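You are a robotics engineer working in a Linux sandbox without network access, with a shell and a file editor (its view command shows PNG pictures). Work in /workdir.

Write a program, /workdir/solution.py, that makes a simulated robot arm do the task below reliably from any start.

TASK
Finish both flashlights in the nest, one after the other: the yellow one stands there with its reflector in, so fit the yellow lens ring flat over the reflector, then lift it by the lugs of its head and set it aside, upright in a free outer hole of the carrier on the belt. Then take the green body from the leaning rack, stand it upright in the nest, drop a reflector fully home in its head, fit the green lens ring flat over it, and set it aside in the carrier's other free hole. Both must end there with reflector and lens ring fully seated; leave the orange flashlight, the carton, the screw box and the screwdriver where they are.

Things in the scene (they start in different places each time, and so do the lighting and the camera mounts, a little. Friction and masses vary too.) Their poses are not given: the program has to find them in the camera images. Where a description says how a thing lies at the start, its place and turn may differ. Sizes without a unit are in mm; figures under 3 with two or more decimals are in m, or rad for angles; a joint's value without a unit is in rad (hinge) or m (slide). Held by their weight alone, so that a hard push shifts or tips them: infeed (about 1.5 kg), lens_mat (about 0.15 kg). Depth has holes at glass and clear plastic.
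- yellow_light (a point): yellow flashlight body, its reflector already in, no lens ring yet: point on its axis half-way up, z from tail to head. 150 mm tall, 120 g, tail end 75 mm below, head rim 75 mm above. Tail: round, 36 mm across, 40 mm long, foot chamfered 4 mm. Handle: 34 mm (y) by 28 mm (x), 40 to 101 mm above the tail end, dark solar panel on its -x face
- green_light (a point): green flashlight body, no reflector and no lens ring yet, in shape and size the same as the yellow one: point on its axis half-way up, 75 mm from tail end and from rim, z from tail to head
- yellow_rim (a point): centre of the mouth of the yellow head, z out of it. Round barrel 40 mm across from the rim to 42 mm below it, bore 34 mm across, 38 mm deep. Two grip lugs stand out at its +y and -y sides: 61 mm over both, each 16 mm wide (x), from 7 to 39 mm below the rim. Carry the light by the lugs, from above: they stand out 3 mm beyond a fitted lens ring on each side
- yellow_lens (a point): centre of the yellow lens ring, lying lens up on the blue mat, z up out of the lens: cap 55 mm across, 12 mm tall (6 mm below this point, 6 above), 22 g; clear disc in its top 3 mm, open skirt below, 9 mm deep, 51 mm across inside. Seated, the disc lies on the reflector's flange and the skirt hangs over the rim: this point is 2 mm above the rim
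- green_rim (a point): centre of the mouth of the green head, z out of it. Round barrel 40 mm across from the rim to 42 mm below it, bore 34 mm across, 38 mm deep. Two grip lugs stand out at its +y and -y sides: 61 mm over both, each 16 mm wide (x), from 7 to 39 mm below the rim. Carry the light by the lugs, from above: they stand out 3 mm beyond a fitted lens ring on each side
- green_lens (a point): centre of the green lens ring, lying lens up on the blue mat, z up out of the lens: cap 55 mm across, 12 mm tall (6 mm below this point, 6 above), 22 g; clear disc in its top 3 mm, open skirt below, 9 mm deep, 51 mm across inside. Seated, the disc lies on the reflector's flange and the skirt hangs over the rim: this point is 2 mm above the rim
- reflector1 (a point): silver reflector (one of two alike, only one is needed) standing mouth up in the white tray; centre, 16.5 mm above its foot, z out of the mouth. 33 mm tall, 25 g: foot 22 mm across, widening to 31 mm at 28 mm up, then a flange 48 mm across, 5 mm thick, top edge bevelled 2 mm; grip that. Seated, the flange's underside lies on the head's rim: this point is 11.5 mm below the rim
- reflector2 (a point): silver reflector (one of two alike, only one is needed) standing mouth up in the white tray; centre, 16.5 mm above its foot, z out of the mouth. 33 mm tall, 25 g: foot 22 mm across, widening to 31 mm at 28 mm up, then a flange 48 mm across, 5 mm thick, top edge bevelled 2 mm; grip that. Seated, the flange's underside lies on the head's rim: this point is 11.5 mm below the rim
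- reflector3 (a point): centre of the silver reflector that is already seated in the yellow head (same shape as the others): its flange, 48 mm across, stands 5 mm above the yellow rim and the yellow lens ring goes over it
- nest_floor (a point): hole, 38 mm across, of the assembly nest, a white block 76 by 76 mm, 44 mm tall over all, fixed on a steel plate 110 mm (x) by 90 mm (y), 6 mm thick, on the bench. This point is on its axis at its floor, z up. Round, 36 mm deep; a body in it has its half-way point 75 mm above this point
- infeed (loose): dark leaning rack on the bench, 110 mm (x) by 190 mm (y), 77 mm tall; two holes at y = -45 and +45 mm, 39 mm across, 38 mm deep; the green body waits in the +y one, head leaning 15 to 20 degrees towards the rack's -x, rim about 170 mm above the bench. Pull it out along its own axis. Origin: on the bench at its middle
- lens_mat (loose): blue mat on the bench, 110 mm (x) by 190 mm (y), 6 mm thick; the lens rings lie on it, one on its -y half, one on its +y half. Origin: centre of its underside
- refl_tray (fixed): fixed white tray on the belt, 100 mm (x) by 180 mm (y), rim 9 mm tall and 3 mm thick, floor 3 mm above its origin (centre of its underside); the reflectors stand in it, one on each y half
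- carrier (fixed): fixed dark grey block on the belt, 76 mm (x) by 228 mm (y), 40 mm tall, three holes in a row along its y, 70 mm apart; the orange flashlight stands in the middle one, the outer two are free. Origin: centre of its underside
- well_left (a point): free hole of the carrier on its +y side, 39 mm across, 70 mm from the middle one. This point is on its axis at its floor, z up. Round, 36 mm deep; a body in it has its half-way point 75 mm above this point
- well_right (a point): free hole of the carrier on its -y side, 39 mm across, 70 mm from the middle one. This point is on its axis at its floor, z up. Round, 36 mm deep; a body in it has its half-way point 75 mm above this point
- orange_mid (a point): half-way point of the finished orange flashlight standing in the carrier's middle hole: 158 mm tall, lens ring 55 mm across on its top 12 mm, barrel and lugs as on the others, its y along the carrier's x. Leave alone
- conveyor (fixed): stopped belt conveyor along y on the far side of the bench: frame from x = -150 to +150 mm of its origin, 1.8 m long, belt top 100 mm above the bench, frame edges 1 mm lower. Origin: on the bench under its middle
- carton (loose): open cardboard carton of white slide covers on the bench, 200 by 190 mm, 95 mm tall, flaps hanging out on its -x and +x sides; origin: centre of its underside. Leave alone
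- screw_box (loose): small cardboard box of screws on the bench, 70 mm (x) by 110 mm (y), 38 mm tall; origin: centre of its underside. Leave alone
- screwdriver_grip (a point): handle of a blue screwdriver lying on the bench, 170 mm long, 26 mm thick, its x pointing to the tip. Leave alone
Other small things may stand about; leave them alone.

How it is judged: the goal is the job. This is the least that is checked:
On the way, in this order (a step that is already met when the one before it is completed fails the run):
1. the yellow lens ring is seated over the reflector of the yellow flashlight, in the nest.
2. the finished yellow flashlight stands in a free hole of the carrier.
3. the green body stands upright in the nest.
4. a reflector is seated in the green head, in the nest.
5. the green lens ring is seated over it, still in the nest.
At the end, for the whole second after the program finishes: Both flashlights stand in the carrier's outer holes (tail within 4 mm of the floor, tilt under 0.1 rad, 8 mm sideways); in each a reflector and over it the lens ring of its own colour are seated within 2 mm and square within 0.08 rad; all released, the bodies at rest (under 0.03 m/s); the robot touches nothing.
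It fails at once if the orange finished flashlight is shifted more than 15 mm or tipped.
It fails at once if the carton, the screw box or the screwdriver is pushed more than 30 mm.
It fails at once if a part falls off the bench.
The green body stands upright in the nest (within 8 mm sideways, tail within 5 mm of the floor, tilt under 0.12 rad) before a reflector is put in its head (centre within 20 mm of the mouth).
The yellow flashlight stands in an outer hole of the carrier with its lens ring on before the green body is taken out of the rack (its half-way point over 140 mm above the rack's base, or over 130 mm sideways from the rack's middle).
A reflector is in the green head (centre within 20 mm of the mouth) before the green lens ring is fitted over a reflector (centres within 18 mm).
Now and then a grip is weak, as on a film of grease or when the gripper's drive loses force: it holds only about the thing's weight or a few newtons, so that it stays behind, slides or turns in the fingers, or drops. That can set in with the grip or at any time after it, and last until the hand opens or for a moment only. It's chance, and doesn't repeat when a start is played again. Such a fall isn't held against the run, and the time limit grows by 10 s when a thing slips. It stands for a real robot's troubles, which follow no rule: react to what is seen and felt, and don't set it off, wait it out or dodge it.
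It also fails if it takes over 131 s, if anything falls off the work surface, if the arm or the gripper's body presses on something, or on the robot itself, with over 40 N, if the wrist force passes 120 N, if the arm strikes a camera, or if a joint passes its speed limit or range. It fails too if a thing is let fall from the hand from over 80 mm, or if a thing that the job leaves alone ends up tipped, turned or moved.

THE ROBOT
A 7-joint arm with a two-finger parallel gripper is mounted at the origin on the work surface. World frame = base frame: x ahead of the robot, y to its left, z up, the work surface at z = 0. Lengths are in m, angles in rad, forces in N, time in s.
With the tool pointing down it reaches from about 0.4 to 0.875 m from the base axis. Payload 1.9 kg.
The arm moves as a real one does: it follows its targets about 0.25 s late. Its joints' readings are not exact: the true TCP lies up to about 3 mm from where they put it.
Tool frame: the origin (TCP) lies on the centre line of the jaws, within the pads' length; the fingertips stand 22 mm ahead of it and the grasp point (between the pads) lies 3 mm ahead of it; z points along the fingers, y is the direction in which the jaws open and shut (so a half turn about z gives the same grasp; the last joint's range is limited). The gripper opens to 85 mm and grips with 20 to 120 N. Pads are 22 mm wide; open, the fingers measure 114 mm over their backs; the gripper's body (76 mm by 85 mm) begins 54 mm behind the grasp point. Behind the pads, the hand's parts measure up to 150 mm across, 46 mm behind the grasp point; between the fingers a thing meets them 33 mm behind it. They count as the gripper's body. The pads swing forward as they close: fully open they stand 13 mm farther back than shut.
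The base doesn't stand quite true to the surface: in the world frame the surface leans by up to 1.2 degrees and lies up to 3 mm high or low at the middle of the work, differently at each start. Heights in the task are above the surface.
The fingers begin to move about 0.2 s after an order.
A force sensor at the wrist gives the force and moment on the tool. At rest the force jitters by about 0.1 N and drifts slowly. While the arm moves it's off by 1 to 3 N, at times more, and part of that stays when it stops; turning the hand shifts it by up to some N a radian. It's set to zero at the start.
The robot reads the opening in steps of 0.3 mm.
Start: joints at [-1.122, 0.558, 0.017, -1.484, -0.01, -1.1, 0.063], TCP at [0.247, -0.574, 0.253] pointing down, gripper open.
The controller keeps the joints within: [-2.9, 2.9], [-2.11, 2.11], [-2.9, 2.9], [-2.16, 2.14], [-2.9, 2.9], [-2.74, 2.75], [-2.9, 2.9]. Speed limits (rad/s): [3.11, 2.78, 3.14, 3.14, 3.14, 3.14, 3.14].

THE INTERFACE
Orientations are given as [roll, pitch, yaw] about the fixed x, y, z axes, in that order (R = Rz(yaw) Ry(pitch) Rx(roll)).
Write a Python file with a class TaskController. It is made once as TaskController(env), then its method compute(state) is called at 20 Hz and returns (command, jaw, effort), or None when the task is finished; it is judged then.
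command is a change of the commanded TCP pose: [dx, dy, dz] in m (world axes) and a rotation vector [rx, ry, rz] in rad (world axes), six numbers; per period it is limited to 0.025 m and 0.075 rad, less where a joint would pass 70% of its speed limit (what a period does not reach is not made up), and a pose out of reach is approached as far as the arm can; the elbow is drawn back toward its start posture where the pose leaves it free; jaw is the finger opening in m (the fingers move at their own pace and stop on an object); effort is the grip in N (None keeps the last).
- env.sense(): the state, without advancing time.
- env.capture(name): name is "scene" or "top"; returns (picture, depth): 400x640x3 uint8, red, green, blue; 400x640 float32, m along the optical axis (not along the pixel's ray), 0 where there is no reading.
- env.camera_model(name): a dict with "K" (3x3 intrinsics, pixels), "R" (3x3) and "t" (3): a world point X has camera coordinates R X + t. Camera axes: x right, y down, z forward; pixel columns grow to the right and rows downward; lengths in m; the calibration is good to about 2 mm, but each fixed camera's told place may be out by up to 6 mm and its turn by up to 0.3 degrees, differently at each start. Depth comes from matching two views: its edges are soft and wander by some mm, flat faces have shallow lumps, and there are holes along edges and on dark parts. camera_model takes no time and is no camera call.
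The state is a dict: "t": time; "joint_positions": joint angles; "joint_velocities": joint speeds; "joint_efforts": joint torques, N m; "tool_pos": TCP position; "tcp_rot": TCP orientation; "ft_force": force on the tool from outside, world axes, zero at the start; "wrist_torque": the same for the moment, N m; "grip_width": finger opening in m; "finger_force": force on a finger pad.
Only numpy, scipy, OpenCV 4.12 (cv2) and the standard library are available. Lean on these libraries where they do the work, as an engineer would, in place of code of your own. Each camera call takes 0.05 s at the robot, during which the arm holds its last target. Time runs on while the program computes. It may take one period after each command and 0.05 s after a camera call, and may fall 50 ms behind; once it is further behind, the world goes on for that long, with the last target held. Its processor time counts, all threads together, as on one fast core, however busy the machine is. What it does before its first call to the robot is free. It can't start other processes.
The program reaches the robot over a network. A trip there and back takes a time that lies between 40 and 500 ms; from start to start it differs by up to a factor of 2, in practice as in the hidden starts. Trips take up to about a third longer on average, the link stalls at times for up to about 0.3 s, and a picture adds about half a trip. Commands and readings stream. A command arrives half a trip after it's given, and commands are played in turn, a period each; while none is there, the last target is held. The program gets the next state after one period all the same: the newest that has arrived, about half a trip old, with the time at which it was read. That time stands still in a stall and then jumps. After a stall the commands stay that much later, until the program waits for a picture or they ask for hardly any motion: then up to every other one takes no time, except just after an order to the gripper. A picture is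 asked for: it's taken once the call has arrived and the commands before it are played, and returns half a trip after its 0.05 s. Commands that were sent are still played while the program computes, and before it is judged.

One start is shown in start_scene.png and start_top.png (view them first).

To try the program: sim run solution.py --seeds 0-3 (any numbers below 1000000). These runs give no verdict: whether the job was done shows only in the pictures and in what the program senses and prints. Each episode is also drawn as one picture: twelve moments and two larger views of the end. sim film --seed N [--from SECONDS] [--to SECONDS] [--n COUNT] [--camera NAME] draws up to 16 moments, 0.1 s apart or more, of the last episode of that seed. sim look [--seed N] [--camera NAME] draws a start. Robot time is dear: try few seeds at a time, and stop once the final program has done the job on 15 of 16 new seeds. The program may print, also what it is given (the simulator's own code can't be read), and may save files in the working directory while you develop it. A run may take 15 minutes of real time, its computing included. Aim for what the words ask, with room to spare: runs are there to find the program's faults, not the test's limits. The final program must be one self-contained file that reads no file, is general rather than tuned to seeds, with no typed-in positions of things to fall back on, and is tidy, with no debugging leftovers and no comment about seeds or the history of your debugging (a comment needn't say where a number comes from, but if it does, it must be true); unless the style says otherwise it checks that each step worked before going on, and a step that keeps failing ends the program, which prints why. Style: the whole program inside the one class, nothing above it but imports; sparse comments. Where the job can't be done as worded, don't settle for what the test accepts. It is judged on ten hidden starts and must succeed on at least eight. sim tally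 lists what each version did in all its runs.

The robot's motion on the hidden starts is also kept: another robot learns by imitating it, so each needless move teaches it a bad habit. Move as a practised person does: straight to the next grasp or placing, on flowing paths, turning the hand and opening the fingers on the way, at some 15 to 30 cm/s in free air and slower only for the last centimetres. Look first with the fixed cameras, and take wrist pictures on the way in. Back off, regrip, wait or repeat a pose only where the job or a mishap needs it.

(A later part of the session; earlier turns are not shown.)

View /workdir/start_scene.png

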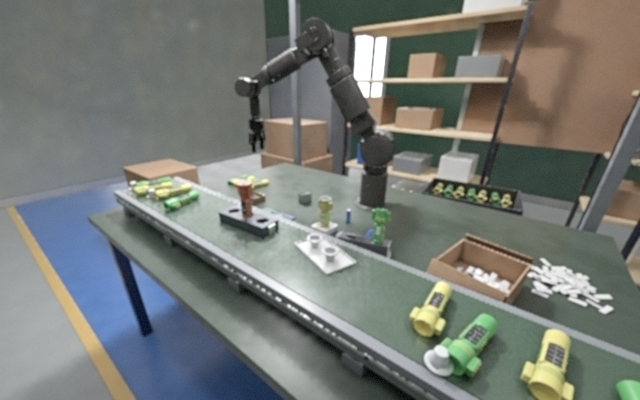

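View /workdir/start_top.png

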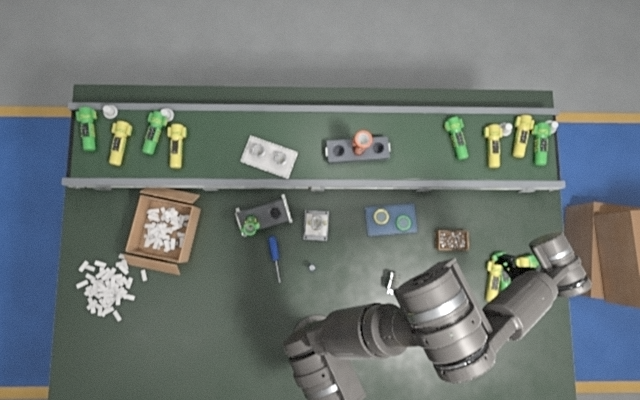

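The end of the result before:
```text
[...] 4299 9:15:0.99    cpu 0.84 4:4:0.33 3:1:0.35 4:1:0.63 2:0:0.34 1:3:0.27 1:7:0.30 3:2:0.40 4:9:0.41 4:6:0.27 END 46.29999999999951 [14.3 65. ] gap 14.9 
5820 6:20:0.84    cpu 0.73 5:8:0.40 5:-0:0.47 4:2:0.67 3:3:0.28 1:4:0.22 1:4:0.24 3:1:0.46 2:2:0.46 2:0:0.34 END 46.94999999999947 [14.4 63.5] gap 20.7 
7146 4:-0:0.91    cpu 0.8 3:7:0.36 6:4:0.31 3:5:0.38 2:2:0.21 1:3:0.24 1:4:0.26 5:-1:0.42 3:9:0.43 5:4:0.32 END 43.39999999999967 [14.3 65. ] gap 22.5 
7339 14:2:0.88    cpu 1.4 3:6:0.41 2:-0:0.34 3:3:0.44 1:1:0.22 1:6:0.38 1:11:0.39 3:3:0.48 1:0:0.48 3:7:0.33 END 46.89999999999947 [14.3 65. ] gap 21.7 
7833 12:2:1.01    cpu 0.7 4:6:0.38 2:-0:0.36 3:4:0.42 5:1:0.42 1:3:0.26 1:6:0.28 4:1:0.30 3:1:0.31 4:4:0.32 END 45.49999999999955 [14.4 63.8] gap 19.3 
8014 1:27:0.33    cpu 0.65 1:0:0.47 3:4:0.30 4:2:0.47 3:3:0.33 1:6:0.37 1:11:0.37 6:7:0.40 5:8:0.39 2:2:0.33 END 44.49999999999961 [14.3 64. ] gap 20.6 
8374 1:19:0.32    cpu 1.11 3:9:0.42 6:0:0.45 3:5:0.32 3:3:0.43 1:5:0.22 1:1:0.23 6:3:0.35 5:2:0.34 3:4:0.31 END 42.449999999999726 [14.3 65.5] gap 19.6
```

```bash
cd /workdir; sed -n 1,345p solution.py
```

```bash
cd /workdir; sed -n '345,$p' solution.py | grep -n "" | sed -n '150,330p' | cut -d: -f2-; awk 'length>125{print FILENAME": "FNR": "length}' solution.py
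```

```text
import itertools
from collections import Counter
from types import SimpleNamespace as NS

import cv2
import numpy as np
from scipy import ndimage
from scipy.interpolate import BSpline
from scipy.spatial import ConvexHull
from scipy.spatial.transform import Rotation


class TaskController:
    """Poses are 4x4 matrices in the bench frame (z = 0 on the bench) unless they are the robot's own.
    A thing's origin is the middle of its foot."""

    class Mishap(Exception):
        """A step did not work; a fresh look may show how to go on."""

    class DeadEnd(Exception):
        """The job cannot be finished."""

    DT = 0.05
    SPEED, ACCEL, SPIN, CREEP = 0.28, 0.55, 1.25, 0.035
    BELT = 0.100
    SENSOR = 0.15  # the wrist sensor's distance behind the TCP
    COLOURS = ('yellow', 'green')
    UP = np.array([0.0, 0.0, 1.0])
    DOWN = np.diag([1.0, -1.0, -1.0, 1.0])
    DEPTH_OFFSET = (-0.125, -0.375)  # where depth is sampled within a colour pixel
    # width: the opening read when it is gripped. tcp: its height over the part's foot. sink: how far the part goes into its seat.
    # On a body the jaws stop short of the lens ring, so that a slip cannot strip it off.
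    RING = NS(width=0.0543, tcp=0.0210, opening=0.069, shut=0.045, effort=25, sink=0.009, pull=0.016, entry=0.025)
    REFLECTOR = NS(width=0.0465, tcp=0.0435, opening=0.064, shut=0.038, effort=25, sink=0.028, pull=0.018, entry=0.025)
    BODY = NS(width=0.061, tcp=0.1350, opening=0.078, shut=0.0562, effort=35, sink=0.036, pull=0.044, entry=0.042)

    def __init__(self, env):
        self.env = env
        self.make_models()
        self.cams, self.sightings = {}, []
        self.where = {}  # poses of the bodies and of the loose parts
        self.station = {}  # 'rack', 'nest', or the number of a carrier hole
        self.inspected, self.sides = {}, {-1}  # what the last inspection saw; the sides the arm stood on meanwhile
        self.fitted = {'yellow': {'reflector'}, 'green': set()}
        self.jaw, self.effort, self.exit = 0.085, 25, np.zeros(3)
        self.held = self.grip = self.cmd = self.state = None
        self.steps = self.job()

    def compute(self, state):
        self.state = state
        if self.cmd is None:
            self.cmd = self.reported()
        target = next(self.steps, None)
        if target is None:
            return None
        turn = Rotation.from_matrix(target[:3, :3] @ self.cmd[:3, :3].T).as_rotvec()
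        command = np.r_[target[:3, 3] - self.cmd[:3, 3], turn]
        self.cmd = target
        return command, self.jaw, self.effort

    def note(self, *a):
        pass

    # ---------------------------------------------------------------- the job

    def job(self):
        failures = Counter()
        try:
            self.survey()
            while True:
                name, step = self.next_step()
                try:
                    yield from step
                    if name == 'finish':
                        return
                except self.Mishap as why:
                    print(f'{name}: {why}')
                    failures[name] += 1
                    if failures[name] > 3:
                        raise self.DeadEnd(f'"{name}" keeps failing: {why}')
                    yield from self.inspect()
        except self.DeadEnd as why:
            print('Stopped:', why)

    def next_step(self):
        for colour in self.COLOURS:
            station, fitted = self.station.get(colour), self.fitted[colour]
            if station in (0, 1) and fitted == {'reflector', 'ring'}:
                continue
            if station != 'nest':
                return f'stand the {colour} body in the nest', self.stand_in_nest(colour)
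            if 'reflector' not in fitted:
                return f'fit the {colour} reflector', self.fit_reflector(colour)
            if 'ring' not in fitted:
                return f'fit the {colour} lens ring', self.fit_ring(colour)
            return f'set the {colour} flashlight aside', self.set_aside(colour)
        return 'finish', self.finish()

    def stand_in_nest(self, colour):
        if 'nest' in self.station.values():
            raise self.DeadEnd(f'the {colour} flashlight is unfinished and the nest is taken')
        middle = self.locate(colour) @ self.pose([0, 0, 0.129])
        # Where the arm cannot line up with a leaning body, the hand takes the lugs at an angle.
        hands = [middle @ self.pose(rot=Rotation.from_euler('y', a).as_matrix()) @ self.pose([0, 0, 0.006]) @ self.DOWN
                 for a in np.radians(np.arange(0, 25, 2))]
        yield from self.pick(colour, self.nearest(self.half_turns(next(filter(self.in_reach, hands), hands[-1]))))
        now, things = self.hand(), self.obstacles()
        hands = [T @ np.linalg.inv(self.grip) for T in self.all_turns(self.nest)]
        hand = min(hands, key=lambda T: self.turn_cost(now, T) + 2 * (not self.in_reach(T))
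                   - 400 * min(self.clearance([T], 0.085, things, loaded=False), 0.015))
        yield from self.place(self.nest, hand, self.BODY.opening)
        self.station[colour] = 'nest'

    def fit_reflector(self, colour):
        names = [name for name in self.where if name.startswith('reflector')] or ['reflector']
        seat = self.where[colour] @ self.pose([0, 0, 0.122])
        yield from self.pick(*self.round_grasp(names, [self.hand()]))
        hands = self.all_turns(seat @ self.pose([0, 0, self.REFLECTOR.tcp]) @ self.DOWN)
        yield from self.place(seat, self.nearest(hands), self.RING.opening)
        self.fitted[colour].add('reflector')

    def fit_ring(self, colour):
        seat = self.where[colour] @ self.pose([0, 0, 0.146])
        hands = self.half_turns(seat @ self.pose([0, 0, self.RING.tcp]) @ self.DOWN)
        yield from self.pick(*self.round_grasp([colour + ' ring'], hands))
        yield from self.place(seat, self.nearest(hands), self.BODY.opening)
        self.fitted[colour].add('ring')

    def set_aside(self, colour):
        hands = self.half_turns(self.where[colour] @ self.pose([0, 0, self.BODY.tcp]) @ self.DOWN)
        yield from self.pick(colour, self.nearest(hands))
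        k = min({0, 1} - set(self.station.values()), key=lambda k: self.well_cost(self.wells[k]))
        hands = [T @ np.linalg.inv(self.grip) for T in self.half_turns(self.wells[k])]
        yield from self.place(self.wells[k], self.nearest(hands), self.BODY.opening)
        self.station[colour] = k

    def well_cost(self, well):
        """Fill the far hole first, unless a flashlight there would hide the nest from the scene camera."""
        sight, offset = (self.cams['scene'][1] - self.nest)[:2, 3], (well - self.nest)[:2, 3]
        aside = abs(sight[0] * offset[1] - sight[1] * offset[0]) / np.linalg.norm(sight)
        return -np.linalg.norm(offset) - 10 * min(aside, 0.06)

    def finish(self):
        if self.exit.any():
            yield from self.follow(self.shifted(self.cmd, 0.08 * self.UP), 0.18)
            self.exit = np.zeros(3)
            yield from self.rest(6)
            self.verify(self.look('scene'))
        print('Both flashlights stand finished in the carrier.')

    def locate(self, name):
        if name not in self.where:
            trouble = self.DeadEnd if len(self.sides) == 2 else self.Mishap
            raise trouble(f'"{name}" is not in sight in a pose that can be gripped')
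        return self.where[name]

    def inspect(self):
        """Swing the arm out of the top camera's way and find out how everything stands."""
        now = self.hand()
        side = max((-1, 1), key=lambda s: (s not in self.sides, s * now[1, 3]))
        self.sides.add(side)
        bearing = 1.05 * side
        yaw = self.heading(now) + bearing - np.arctan2(now[1, 3], now[0, 3])
        park = self.pose([0.56 * np.cos(bearing), 0.56 * np.sin(bearing), 0.28], yaw) @ self.DOWN
        self.held = None
        self.exit = self.exit + 0.02 * self.UP
        yield from self.travel(self.nearest(self.half_turns(park)), np.zeros(3), self.BODY.opening)
        yield from self.rest(6)
        top, scene = self.look('top'), self.look('scene')
        self.where, self.station = {}, {}
        for station, T in [('nest', self.nest), *enumerate(self.wells)]:
            head = self.within(top, T[2, 3] + 0.125, T[2, 3] + 0.18, T[:, 3], 0.036)
            if head.sum() > 40:
                colour = max(self.COLOURS, key=lambda c: np.percentile(top.maps[c][head], 90))
                self.where[colour] = self.turn_lugs(top, T, colour)
                self.station[colour], self.fitted[colour] = station, self.contents(top, T, colour)
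                if 'ring' in self.fitted[colour]:
                    self.check_ring(top, scene, colour)
        self.inspected = {c: (station, set(self.fitted[c])) for c, station in self.station.items()}
        self.find_loose(top, scene)
        self.note('inspect', self.station, self.fitted, {n: T[:3, 3] * 1e3 for n, T in self.where.items()})

    # ---------------------------------------------------------------- picking and placing

    def kind(self, name):
        return self.RING if 'ring' in name else self.REFLECTOR if 'reflector' in name else self.BODY

    def half_turns(self, T):
        return [T, T @ self.pose(yaw=np.pi)]

    def all_turns(self, T):
        return [T @ self.pose(yaw=a) for a in np.radians(np.arange(0, 360, 10))]

    def turn_cost(self, start, hand):
        last_joint = np.angle(np.exp(1j * (np.arctan2(hand[1, 3], hand[0, 3]) - self.heading(hand))))
        was = np.angle(np.exp(1j * (np.arctan2(start[1, 3], start[0, 3]) - self.heading(start))))
        turn = abs(np.angle(np.exp(1j * (self.heading(hand) - self.heading(start)))))
        return turn + 20 * (abs(last_joint) > 2.45 or abs(last_joint - was) > 2.9)

    def nearest(self, hands):
        now = self.hand()
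        return min(hands, key=lambda T: self.turn_cost(now, T))

    @staticmethod
    def in_reach(hand):
        wrist = hand[:3, 3] - 0.3 * hand[:3, 2]
        return np.linalg.norm(wrist - [0, 0, 0.3]) > 0.44

    def round_grasp(self, names, then):
        """The part and the turn of the hand that leave the fingers room and need the least turning."""
        now, options = self.hand(), []
        for name in names:
            kind, T = self.kind(name), self.locate(name)
            things = self.obstacles(name)
            things = things[things[:, 2] > T[2, 3] + 0.008]
            for hand in self.all_turns(T @ self.pose([0, 0, kind.tcp]) @ self.DOWN):
                room = self.clearance([hand], kind.opening, things, tips=0.05)
                cost = self.turn_cost(now, hand) + min(self.turn_cost(hand, later) for later in then)
                cost += 3 * np.linalg.norm((hand - self.nest)[:2, 3]) - 400 * min(room, 0.012)
                options.append((cost, name, hand, room))
        self.note('room', min(options, key=lambda o: o[0])[3] * 1e3)
        return min(options, key=lambda o: o[0])[1:3]

    def pick(self, name, hand):
        kind, thing = self.kind(name), self.where[name]
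        back = -hand[:3, 2]
        self.effort, self.sides = kind.effort, set()
        if np.linalg.norm((self.hand() - hand)[:3, 3]) < 0.04:
            yield from self.follow(self.to_robot(hand), 0.08)
        elif len(self.sightings) < 2:
            yield from self.travel(self.shifted(hand, kind.entry * back), 0.01 * back, kind.opening)
            yield from self.settle()
            self.sight_hand(self.look('scene'))
            yield from self.follow(self.to_robot(hand), 0.06)
        else:
            yield from self.travel(hand, kind.entry * back, kind.opening)
        self.exit = kind.entry * back
        yield from self.rest(4)
        try:
            yield from self.close_on(name)
        except self.Mishap:
            self.jaw = kind.opening
            yield from self.rest(8)
            raise
        self.note('picked', name, self.state['grip_width'] * 1e3, self.state['finger_force'])
        # The jaws centre the part, and their closing swing pushes it a little way down.
        self.grip = np.linalg.inv(self.to_bench(self.reported())) @ self.shifted(thing, -0.001 * self.UP)
        self.grip[1, 3] -= self.apply(self.grip, [0, 0, min(kind.tcp, 0.129)])[1]
        self.held, self.width, self.exit = name, self.state['grip_width'], kind.pull * thing[:3, 2]
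        del self.where[name]
        self.station.pop(name, None)
        self.inspected.pop(name, None)

    def close_on(self, name):
        kind = self.kind(name)
        for attempt in range(3):
            self.jaw = kind.shut
            yield from self.rest(7)
            if attempt == 0:
                yield self.shifted(self.cmd, 0.0006 * self.UP)  # takes up the pads' forward swing
                view = self.look('scene')
                self.sight_hand(view)
                self.verify(view, but=name)
            yield from self.until(lambda: self.state['grip_width'] < kind.width + 0.004, 1.5)
            touched = self.state['t']
            yield from self.rest(1)
            yield from self.until(lambda: self.state['finger_force'] > 0.4 * kind.effort or self.state['t'] > touched + 0.12, 1.0)
            if abs(self.state['grip_width'] - kind.width) > 0.0035:
                raise self.Mishap(f'the {name} was not between the fingers')
            if self.state['finger_force'] > 0.4 * kind.effort:
                return
            print(f'The grip on the {name} feels weak: gripping again.')
            self.jaw = kind.opening
            yield from self.until(lambda: self.state['grip_width'] > kind.width + 0.004, 1.5)
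        raise self.Mishap(f'the grip on the {name} stays weak')

    def place(self, seat, hand, opening):
        name, kind = self.held, self.kind(self.held)
        body, nudge = kind is self.BODY, np.zeros(3)
        hover = (kind.sink + 0.02) * self.UP
        # A body's tail is far from the grip and is looked at; small parts only until the hand has been seen here.
        look = body or all(np.linalg.norm(s.p[:2] - seat[:2, 3]) > 0.06 for s in self.sightings[1:])
        yield from self.travel(self.shifted(self.seated(hand, seat), hover), 0.012 * self.UP, end_speed=0 if look else self.CREEP)
        for attempt in range(5 if body else 2):
            if attempt:
                print(f'The {name} met an edge: trying beside it.')
                yield from self.follow(self.to_robot(self.shifted(hand, hover + nudge)), 0.1)
            if look or attempt:
                yield from self.settle()
                view = self.look('scene')
                self.sight_hand(view)
                if body:
                    self.sight_load(view)
            hand = self.seated(hand, seat)
            home, way = yield from self.lower(self.to_robot(self.shifted(hand, nudge)), 0 if look or attempt else self.CREEP)
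            if home:
                break
            nudge = nudge + 0.004 * way
        if body and not home:
            yield from self.follow(self.to_robot(self.shifted(hand, hover)), 0.1)
            raise self.DeadEnd(f'the {name} body will not go into its hole')
        if body:
            self.where[name] = self.pose(seat[:3, 3], self.heading(hand @ self.grip, 1) - np.pi / 2)
        self.note('placed', name, home)
        self.held, self.jaw = None, opening
        self.exit = -hand[:3, 2] * (0.045 if body else 0.018)
        yield from self.rest(7)
        if not home:
            raise self.Mishap(f'the {name} did not feel fully home')

    def seated(self, hand, seat):
        """The hand pose nearest to this one that stands the held part square on the seat."""
        part = hand @ self.grip
        square = self.pose(seat[:3, 3], rot=self.turn_to(part[:3, 2], self.UP) @ part[:3, :3])
        return square @ np.linalg.inv(self.grip)

    def lower(self, home, speed):
        """Feed the part down, giving way to side forces. Returns whether it went home, and which way to try if not."""
        kind, start, up = self.kind(self.held), self.cmd, self.to_bench_frame[2, :3]
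        body, sink = kind is self.BODY, kind.sink
        level = top = (start - home)[:3, 3] @ up
        turn = Rotation.from_matrix(start[:3, :3] @ home[:3, :3].T).as_rotvec()
        aside, give = (start - home)[:3, 3] - top * up, np.zeros(3)
        free, track, entered, snag = [], [], not body, None
        for _ in range(200):
            self.check_hold()
            offset = (self.reported() - home)[:3, 3]
            reached, wrench = offset @ up, np.r_[self.state['ft_force'], self.state['wrist_torque']]
            if reached > sink + 0.006 or not free:
                free.append(wrench)
            wrench = wrench - np.median(free[-8:], axis=0)
            push = wrench[:3] @ up
            side = wrench[:3] - push * up
            track.append((self.state['t'], reached))
            still = all(abs(h - reached) < 0.0004 for t, h in track if t > track[-1][0] - 0.6)
            if push > 3 and reached > 0.0045 and snag is None:
                snag = wrench
            if push < 1.5:
                snag = None
            if push > 35 or (push > 6 and still) or (level <= 0 and reached < (0.003 if push > 2 else 0.0014)):
                break
            if np.linalg.norm(side) > 2.5 and body:
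                wish = np.clip(offset - reached * up + 0.0002 * side, -0.004, 0.004)
                give = give + np.clip(wish - give, -0.0002, 0.0002)
            # The arm answers late: a body is not sent deep until its tail is felt to be through the mouth.
```

```text
    def obstacles(self, but=None):
        a = np.arange(12) * np.pi / 6
        disc = np.vstack([r * np.c_[np.cos(a), np.sin(a), 0 * a] for r in (0.5, 1)])
        points = [self.fixed]
        for name, T in self.where.items():
            if name != but:
                tops = ([(0.0275, 0.012)] if 'ring' in name else [(0.024, 0.033)] if 'reflector' in name
                        else [(0.018, 0.09), (0.03, 0.143), (0.0275, 0.157)])
                points += [self.apply(T, r * disc + z * self.UP) for r, z in tops]
        return np.vstack(points)

    def clearance(self, hands, width, things, **options):
        return self.gaps(hands, width, things, **options).min(initial=0.05)

    def gaps(self, hands, width, things, wanted=0.0, tips=0.018, loaded=True):
        """Per point: the room, beyond that wanted, between a column under it and the hand with its load."""
        hands, loaded = np.array(hands), loaded and self.held
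        drop = self.kind(self.held).tcp if loaded else 0.022
        offset = things - hands[:, None, :3, 3]
        i, j = np.nonzero((offset[..., 2] > -drop - 0.035) & (offset[..., 0] ** 2 + offset[..., 1] ** 2 < 0.12 ** 2))
        x, y, z = np.einsum('ni,nij->jn', offset[i, j], hands[i, :3, :3])
        x, y, half = abs(x), abs(y), width / 2
        room = np.full(len(x), 1.0)
        for dx, dy, tip in ((0.012, half + 0.015, tips), (0.019, half + 0.034, -0.02), (0.039, 0.043, -0.051)):
            room = np.minimum(room, np.max([x - dx, y - dy, z - tip], axis=0))
        if loaded:
            for radius, height in ((0.02, 0), (0.031, 0.108)) if drop > 0.1 else ((0.028, 0),):
                d = things[j] - (hands @ self.grip @ [0, 0, height, 1])[i, :3]
                room = np.minimum(room, np.maximum(np.hypot(d[:, 0], d[:, 1]) - radius, -d[:, 2]))
        gaps = np.full(offset.shape[:2], 0.05)
        gaps[i, j] = room - np.broadcast_to(wanted, len(hands))[i]
        return gaps.min(0)

    # ---------------------------------------------------------------- hand and eye

    def drift(self, p):
        """Where the hand is seen less where the joints put it: a rigid error plus a local one, fitted to all sightings."""
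        def kernel(a, b):
            lever_a, lever_b = (np.cross(np.eye(3), x - [0.5, 0, 0.1]) for x in (a, b))
            local = 0.0013 ** 2 * np.exp(-np.sum((a - b) ** 2) / (2 * 0.25 ** 2))
            return (0.005 ** 2 + local) * np.eye(3) + 0.0025 ** 2 * lever_a @ lever_b.T
        K = np.block([[kernel(a.p, b.p) + (a is b) * a.cov for b in self.sightings] for a in self.sightings])
        return np.hstack([kernel(p, s.p) for s in self.sightings]) @ np.linalg.solve(K, np.hstack([s.drift for s in self.sightings]))

    def to_bench(self, T):
        T = self.to_bench_frame @ T
        return self.shifted(T, self.drift(T[:3, 3]))

    def to_robot(self, T):
        return np.linalg.inv(self.to_bench_frame) @ self.shifted(T, -self.drift(T[:3, 3]))

    def sight_hand(self, view):
        told = self.to_bench_frame @ self.reported()
        T = self.fit(self.to_bench(self.reported()), [(view, 'hand', 'depth')], [0.006] * 3 + [0] * 3, reaches=(4, 3, 2)).T
        f = self.fit(T, [(view, 'hand', 'depth'), (view, 'hand', 'any')], [0.004] * 3 + [0] * 3, reaches=(2, 1.5, 1.25))
        self.note('hand', (f.T - told)[:3, 3] * 1e3, 'was', self.drift(told[:3, 3]) * 1e3, f.quality)
        if f.quality[0] > 0.6:
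            self.sightings.append(NS(p=self.apply(told, [0, 0, -0.16]), drift=(f.T - told)[:3, 3], cov=np.diag([0.001, 0.001, 0.0015]) ** 2))

    def sight_load(self, view):
        """Measure how the body hangs in the fingers."""
        hand = self.to_bench(self.reported())
        taken, cues = hand @ self.grip, [(view, 'hanging', 'depth'), (view, 'hanging', 'any')]
        T = self.fit(taken, cues, [0.0012, 0.0008, 0.001, 0.007, 0.07, 0.02], pivot=(0, 0, 0.129)).T
        slipped = self.find_slip(view, taken)
        if slipped is not None:
            slipped = self.fit(slipped, cues, [0.002, 0.001, 0.003, 0.005, 0.1, 0.02], pivot=(0, 0, 0.129)).T
            if np.linalg.norm((slipped - T)[:3, 3]) > 0.004:
                print(f'The {self.held} body has moved in the fingers.')
                T = slipped
        self.note('load', (T - taken)[:3, 3] * 1e3)
        self.grip = np.linalg.inv(hand) @ T

    def find_slip(self, view, T):
        """The pose of a body that has slid or swung between the pads, or None if it hangs as it was taken."""
        heights, options = np.arange(-0.012, 0.1, 0.003), []
        front = (view.eye - T[:3, 3]) * [1, 1, 0]
        front /= np.linalg.norm(front)
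        skin = np.array([0.016 * front] + [0.012 * (front + k * np.cross(front, self.UP)) for k in (-1, 1)])
        weight = np.where(heights > 0.002, 1, np.where(heights < -0.002, -1, 0))[:, None]
        for angle, slide in itertools.product(np.radians(np.arange(-27, 28, 3)), np.arange(0, 0.027, 0.003)):
            swing = self.pose([0, 0, 0.129], rot=Rotation.from_euler('y', angle).as_matrix())
            moved = T @ swing @ self.pose([0, 0, -0.129 - slide])
            uv, z = self.project(view, (moved[:3, 3] + np.outer(heights, moved[:3, 2]))[:, None] + skin)
            seen = ndimage.map_coordinates(view.depth, uv.T[::-1], order=0).T
            known = seen > z - 0.03
            score = np.sum(weight * known * (np.exp(-((seen - z) / 0.008) ** 2) - 0.5))
            options.append((score + 2.5 * (abs(angle) < 0.06 and slide < 0.004), angle, slide, moved))
        _, angle, slide, moved = max(options, key=lambda o: o[0])
        return None if abs(angle) < 0.06 and slide < 0.004 else moved

    def patch(self, view, shape, T):
        """The pixels where a shape should show and nothing stands in front of it, and the depth due there."""
        window, depth, _ = self.cast(view, self.shape[shape], T)
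        mask, due = np.zeros(view.depth.shape, bool), np.zeros(view.depth.shape)
        mask[window], due[window] = view.near[window] > depth - 0.04, depth
        return mask, due[mask], mask.sum() / max(np.isfinite(depth).sum(), 1)

    def contents(self, view, T, colour):
        """What a head holds, or None if it is hidden. Glass has no depth; silver has no colour."""
        mouth, _, share = self.patch(view, 'mouth', T)
        if share < 0.7:
            return None
        silver = np.median(view.maps[colour][mouth]) < 0.11 * np.median(view.maps['bright'][mouth])
        glass = np.mean(view.depth[mouth] == 0) > 0.5
        self.note('contents', view.name, colour, np.median(view.maps[colour][mouth]), np.median(view.maps['bright'][mouth]), np.mean(view.depth[mouth] == 0))
        return {part for part, there in (('reflector', silver), ('ring', glass)) if there}

    def verify(self, view, but=None):
        """Check the bodies that have been put down, as far as the scene camera sees them."""
        for colour, station in self.station.items():
            if colour == but or station == 'rack' or self.inspected.get(colour) == (station, self.fitted[colour]):
                continue
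            T = self.where[colour]
            body, due, share = self.patch(view, 'standing', T)
            if share > 0.3 and np.mean(abs(view.depth[body] - due) < 0.015) < 0.3:
                raise self.Mishap(f'the {colour} body is not where it was put')
            contents = self.contents(view, T, colour)
            part = 'ring' if 'ring' in self.fitted[colour] else 'reflector'
            if contents is not None and part in self.fitted[colour] - contents:
                raise self.Mishap(f'the {colour} head lacks its {part}')

    def check_ring(self, top, scene, colour):
        """A ring that rides on the reflector's flange stands too high: it counts as loose."""
        due = self.where[colour] @ self.pose([0, 0, 0.146])
        T = self.fit(due, [(top, 'lens', 'glass')], [0.01, 0.01, 0, 0, 0, 0]).T
        rim = self.within(top, due[2, 3] + 0.003, due[2, 3] + 0.035, T[:, 3], 0.026)
        height = np.median(top.X[rim][:, 2]) - due[2, 3] - 0.008 if rim.sum() > 10 else 0
        f = self.fit(T, [(top, 'lens', 'glass'), (scene, 'ring', 'any'), (scene, 'ring', 'depth')], [0.003, 0.003, 0.004, 0.1, 0.1, 0], pivot=(0, 0, 0.01))
        self.note('ringcheck', (T - due)[:2, 3] * 1e3, height * 1e3, (f.T - due)[:3, 3] * 1e3, np.degrees(self.tilt(f.T)), f.quality)
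        if (height + (f.T - due)[2, 3]) / 2 > 0.003:
            self.fitted[colour].remove('ring')
            self.where[colour + ' ring'] = self.shifted(T, 0.005 * self.UP)

    def look(self, name):
        view = self.make_view(name, *self.env.capture(name))
        self.state = self.env.sense()
        return view

    def survey(self):
        shots = {name: self.env.capture(name) for name in ('top', 'scene')}
        told = {}
        for name, shot in shots.items():
            model = self.env.camera_model(name)
            told[name] = self.pose(-model['R'].T @ model['t'], rot=model['R'].T)
            self.cams[name] = model['K'], told[name]
            self.cams[name] = model['K'], self.level(self.make_view(name, *shot)) @ told[name]
        top = self.make_view('top', *shots['top'])

        carrier, self.nest = self.find_carrier(top), self.find_nest(top)
        yellow = self.turn_lugs(top, self.nest, 'yellow')
        orange = carrier @ self.pose([0, 0, 0.004], np.pi / 2)
        self.wells = [carrier @ self.pose([0, y, 0.004], np.pi / 2) for y in (-0.07, 0.07)]

        for keys, reaches in ((['depth'], (4, 3, 2, 2)), (['depth', 'any'], (2, 1.5, 1.25))):
            scene = self.make_view('scene', *shots['scene'])
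            shift = self.register(scene, [(orange, 'finished'), (yellow, 'loaded')], keys, reaches)
            self.cams['scene'] = scene.K, shift @ scene.E
        self.where, self.station = {'yellow': yellow}, {'yellow': 'nest'}
        self.find_loose(top, self.make_view('scene', *shots['scene']))

        a, b = (self.cams[n][1] @ np.linalg.inv(told[n]) for n in told)
        rot = Rotation.from_matrix([a[:3, :3], b[:3, :3]]).mean().as_matrix()
        middle = np.array([0.5, 0, 0])
        self.to_bench_frame = self.pose(self.apply((a + b) / 2, middle) - rot @ middle, rot=rot)
        # The bench is known to lie within a few mm of the robot's z = 0 at the middle of the work.
        self.sightings = [NS(p=middle, drift=-self.apply(self.to_bench_frame, middle) * self.UP, cov=np.diag([1, 1, 0.003]) ** 2)]
        self.note('survey', {n: T[:3, 3] * 1e3 for n, T in self.where.items()}, np.degrees(self.heading(yellow)))

    def find_loose(self, top, scene):
        found = {f'reflector {k + 1}': T for k, T in enumerate(self.find_reflectors(top))}
        for colour in self.COLOURS:
            if 'ring' not in self.fitted[colour] and colour + ' ring' not in self.where:
                found[colour + ' ring'] = self.find_ring(top, colour)
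        if 'green' not in self.where:
            found['green'] = self.find_green(top, scene)
            if found['green'] is not None:
                self.station['green'] = 'rack'
        self.where.update({name: T for name, T in found.items() if T is not None})
        self.map_obstacles(top)

solution.py: 31: 130
solution.py: 267: 130
solution.py: 283: 130
solution.py: 536: 133
solution.py: 551: 141
solution.py: 599: 157
solution.py: 622: 155
solution.py: 623: 133
solution.py: 660: 130
solution.py: 1007: 128
```

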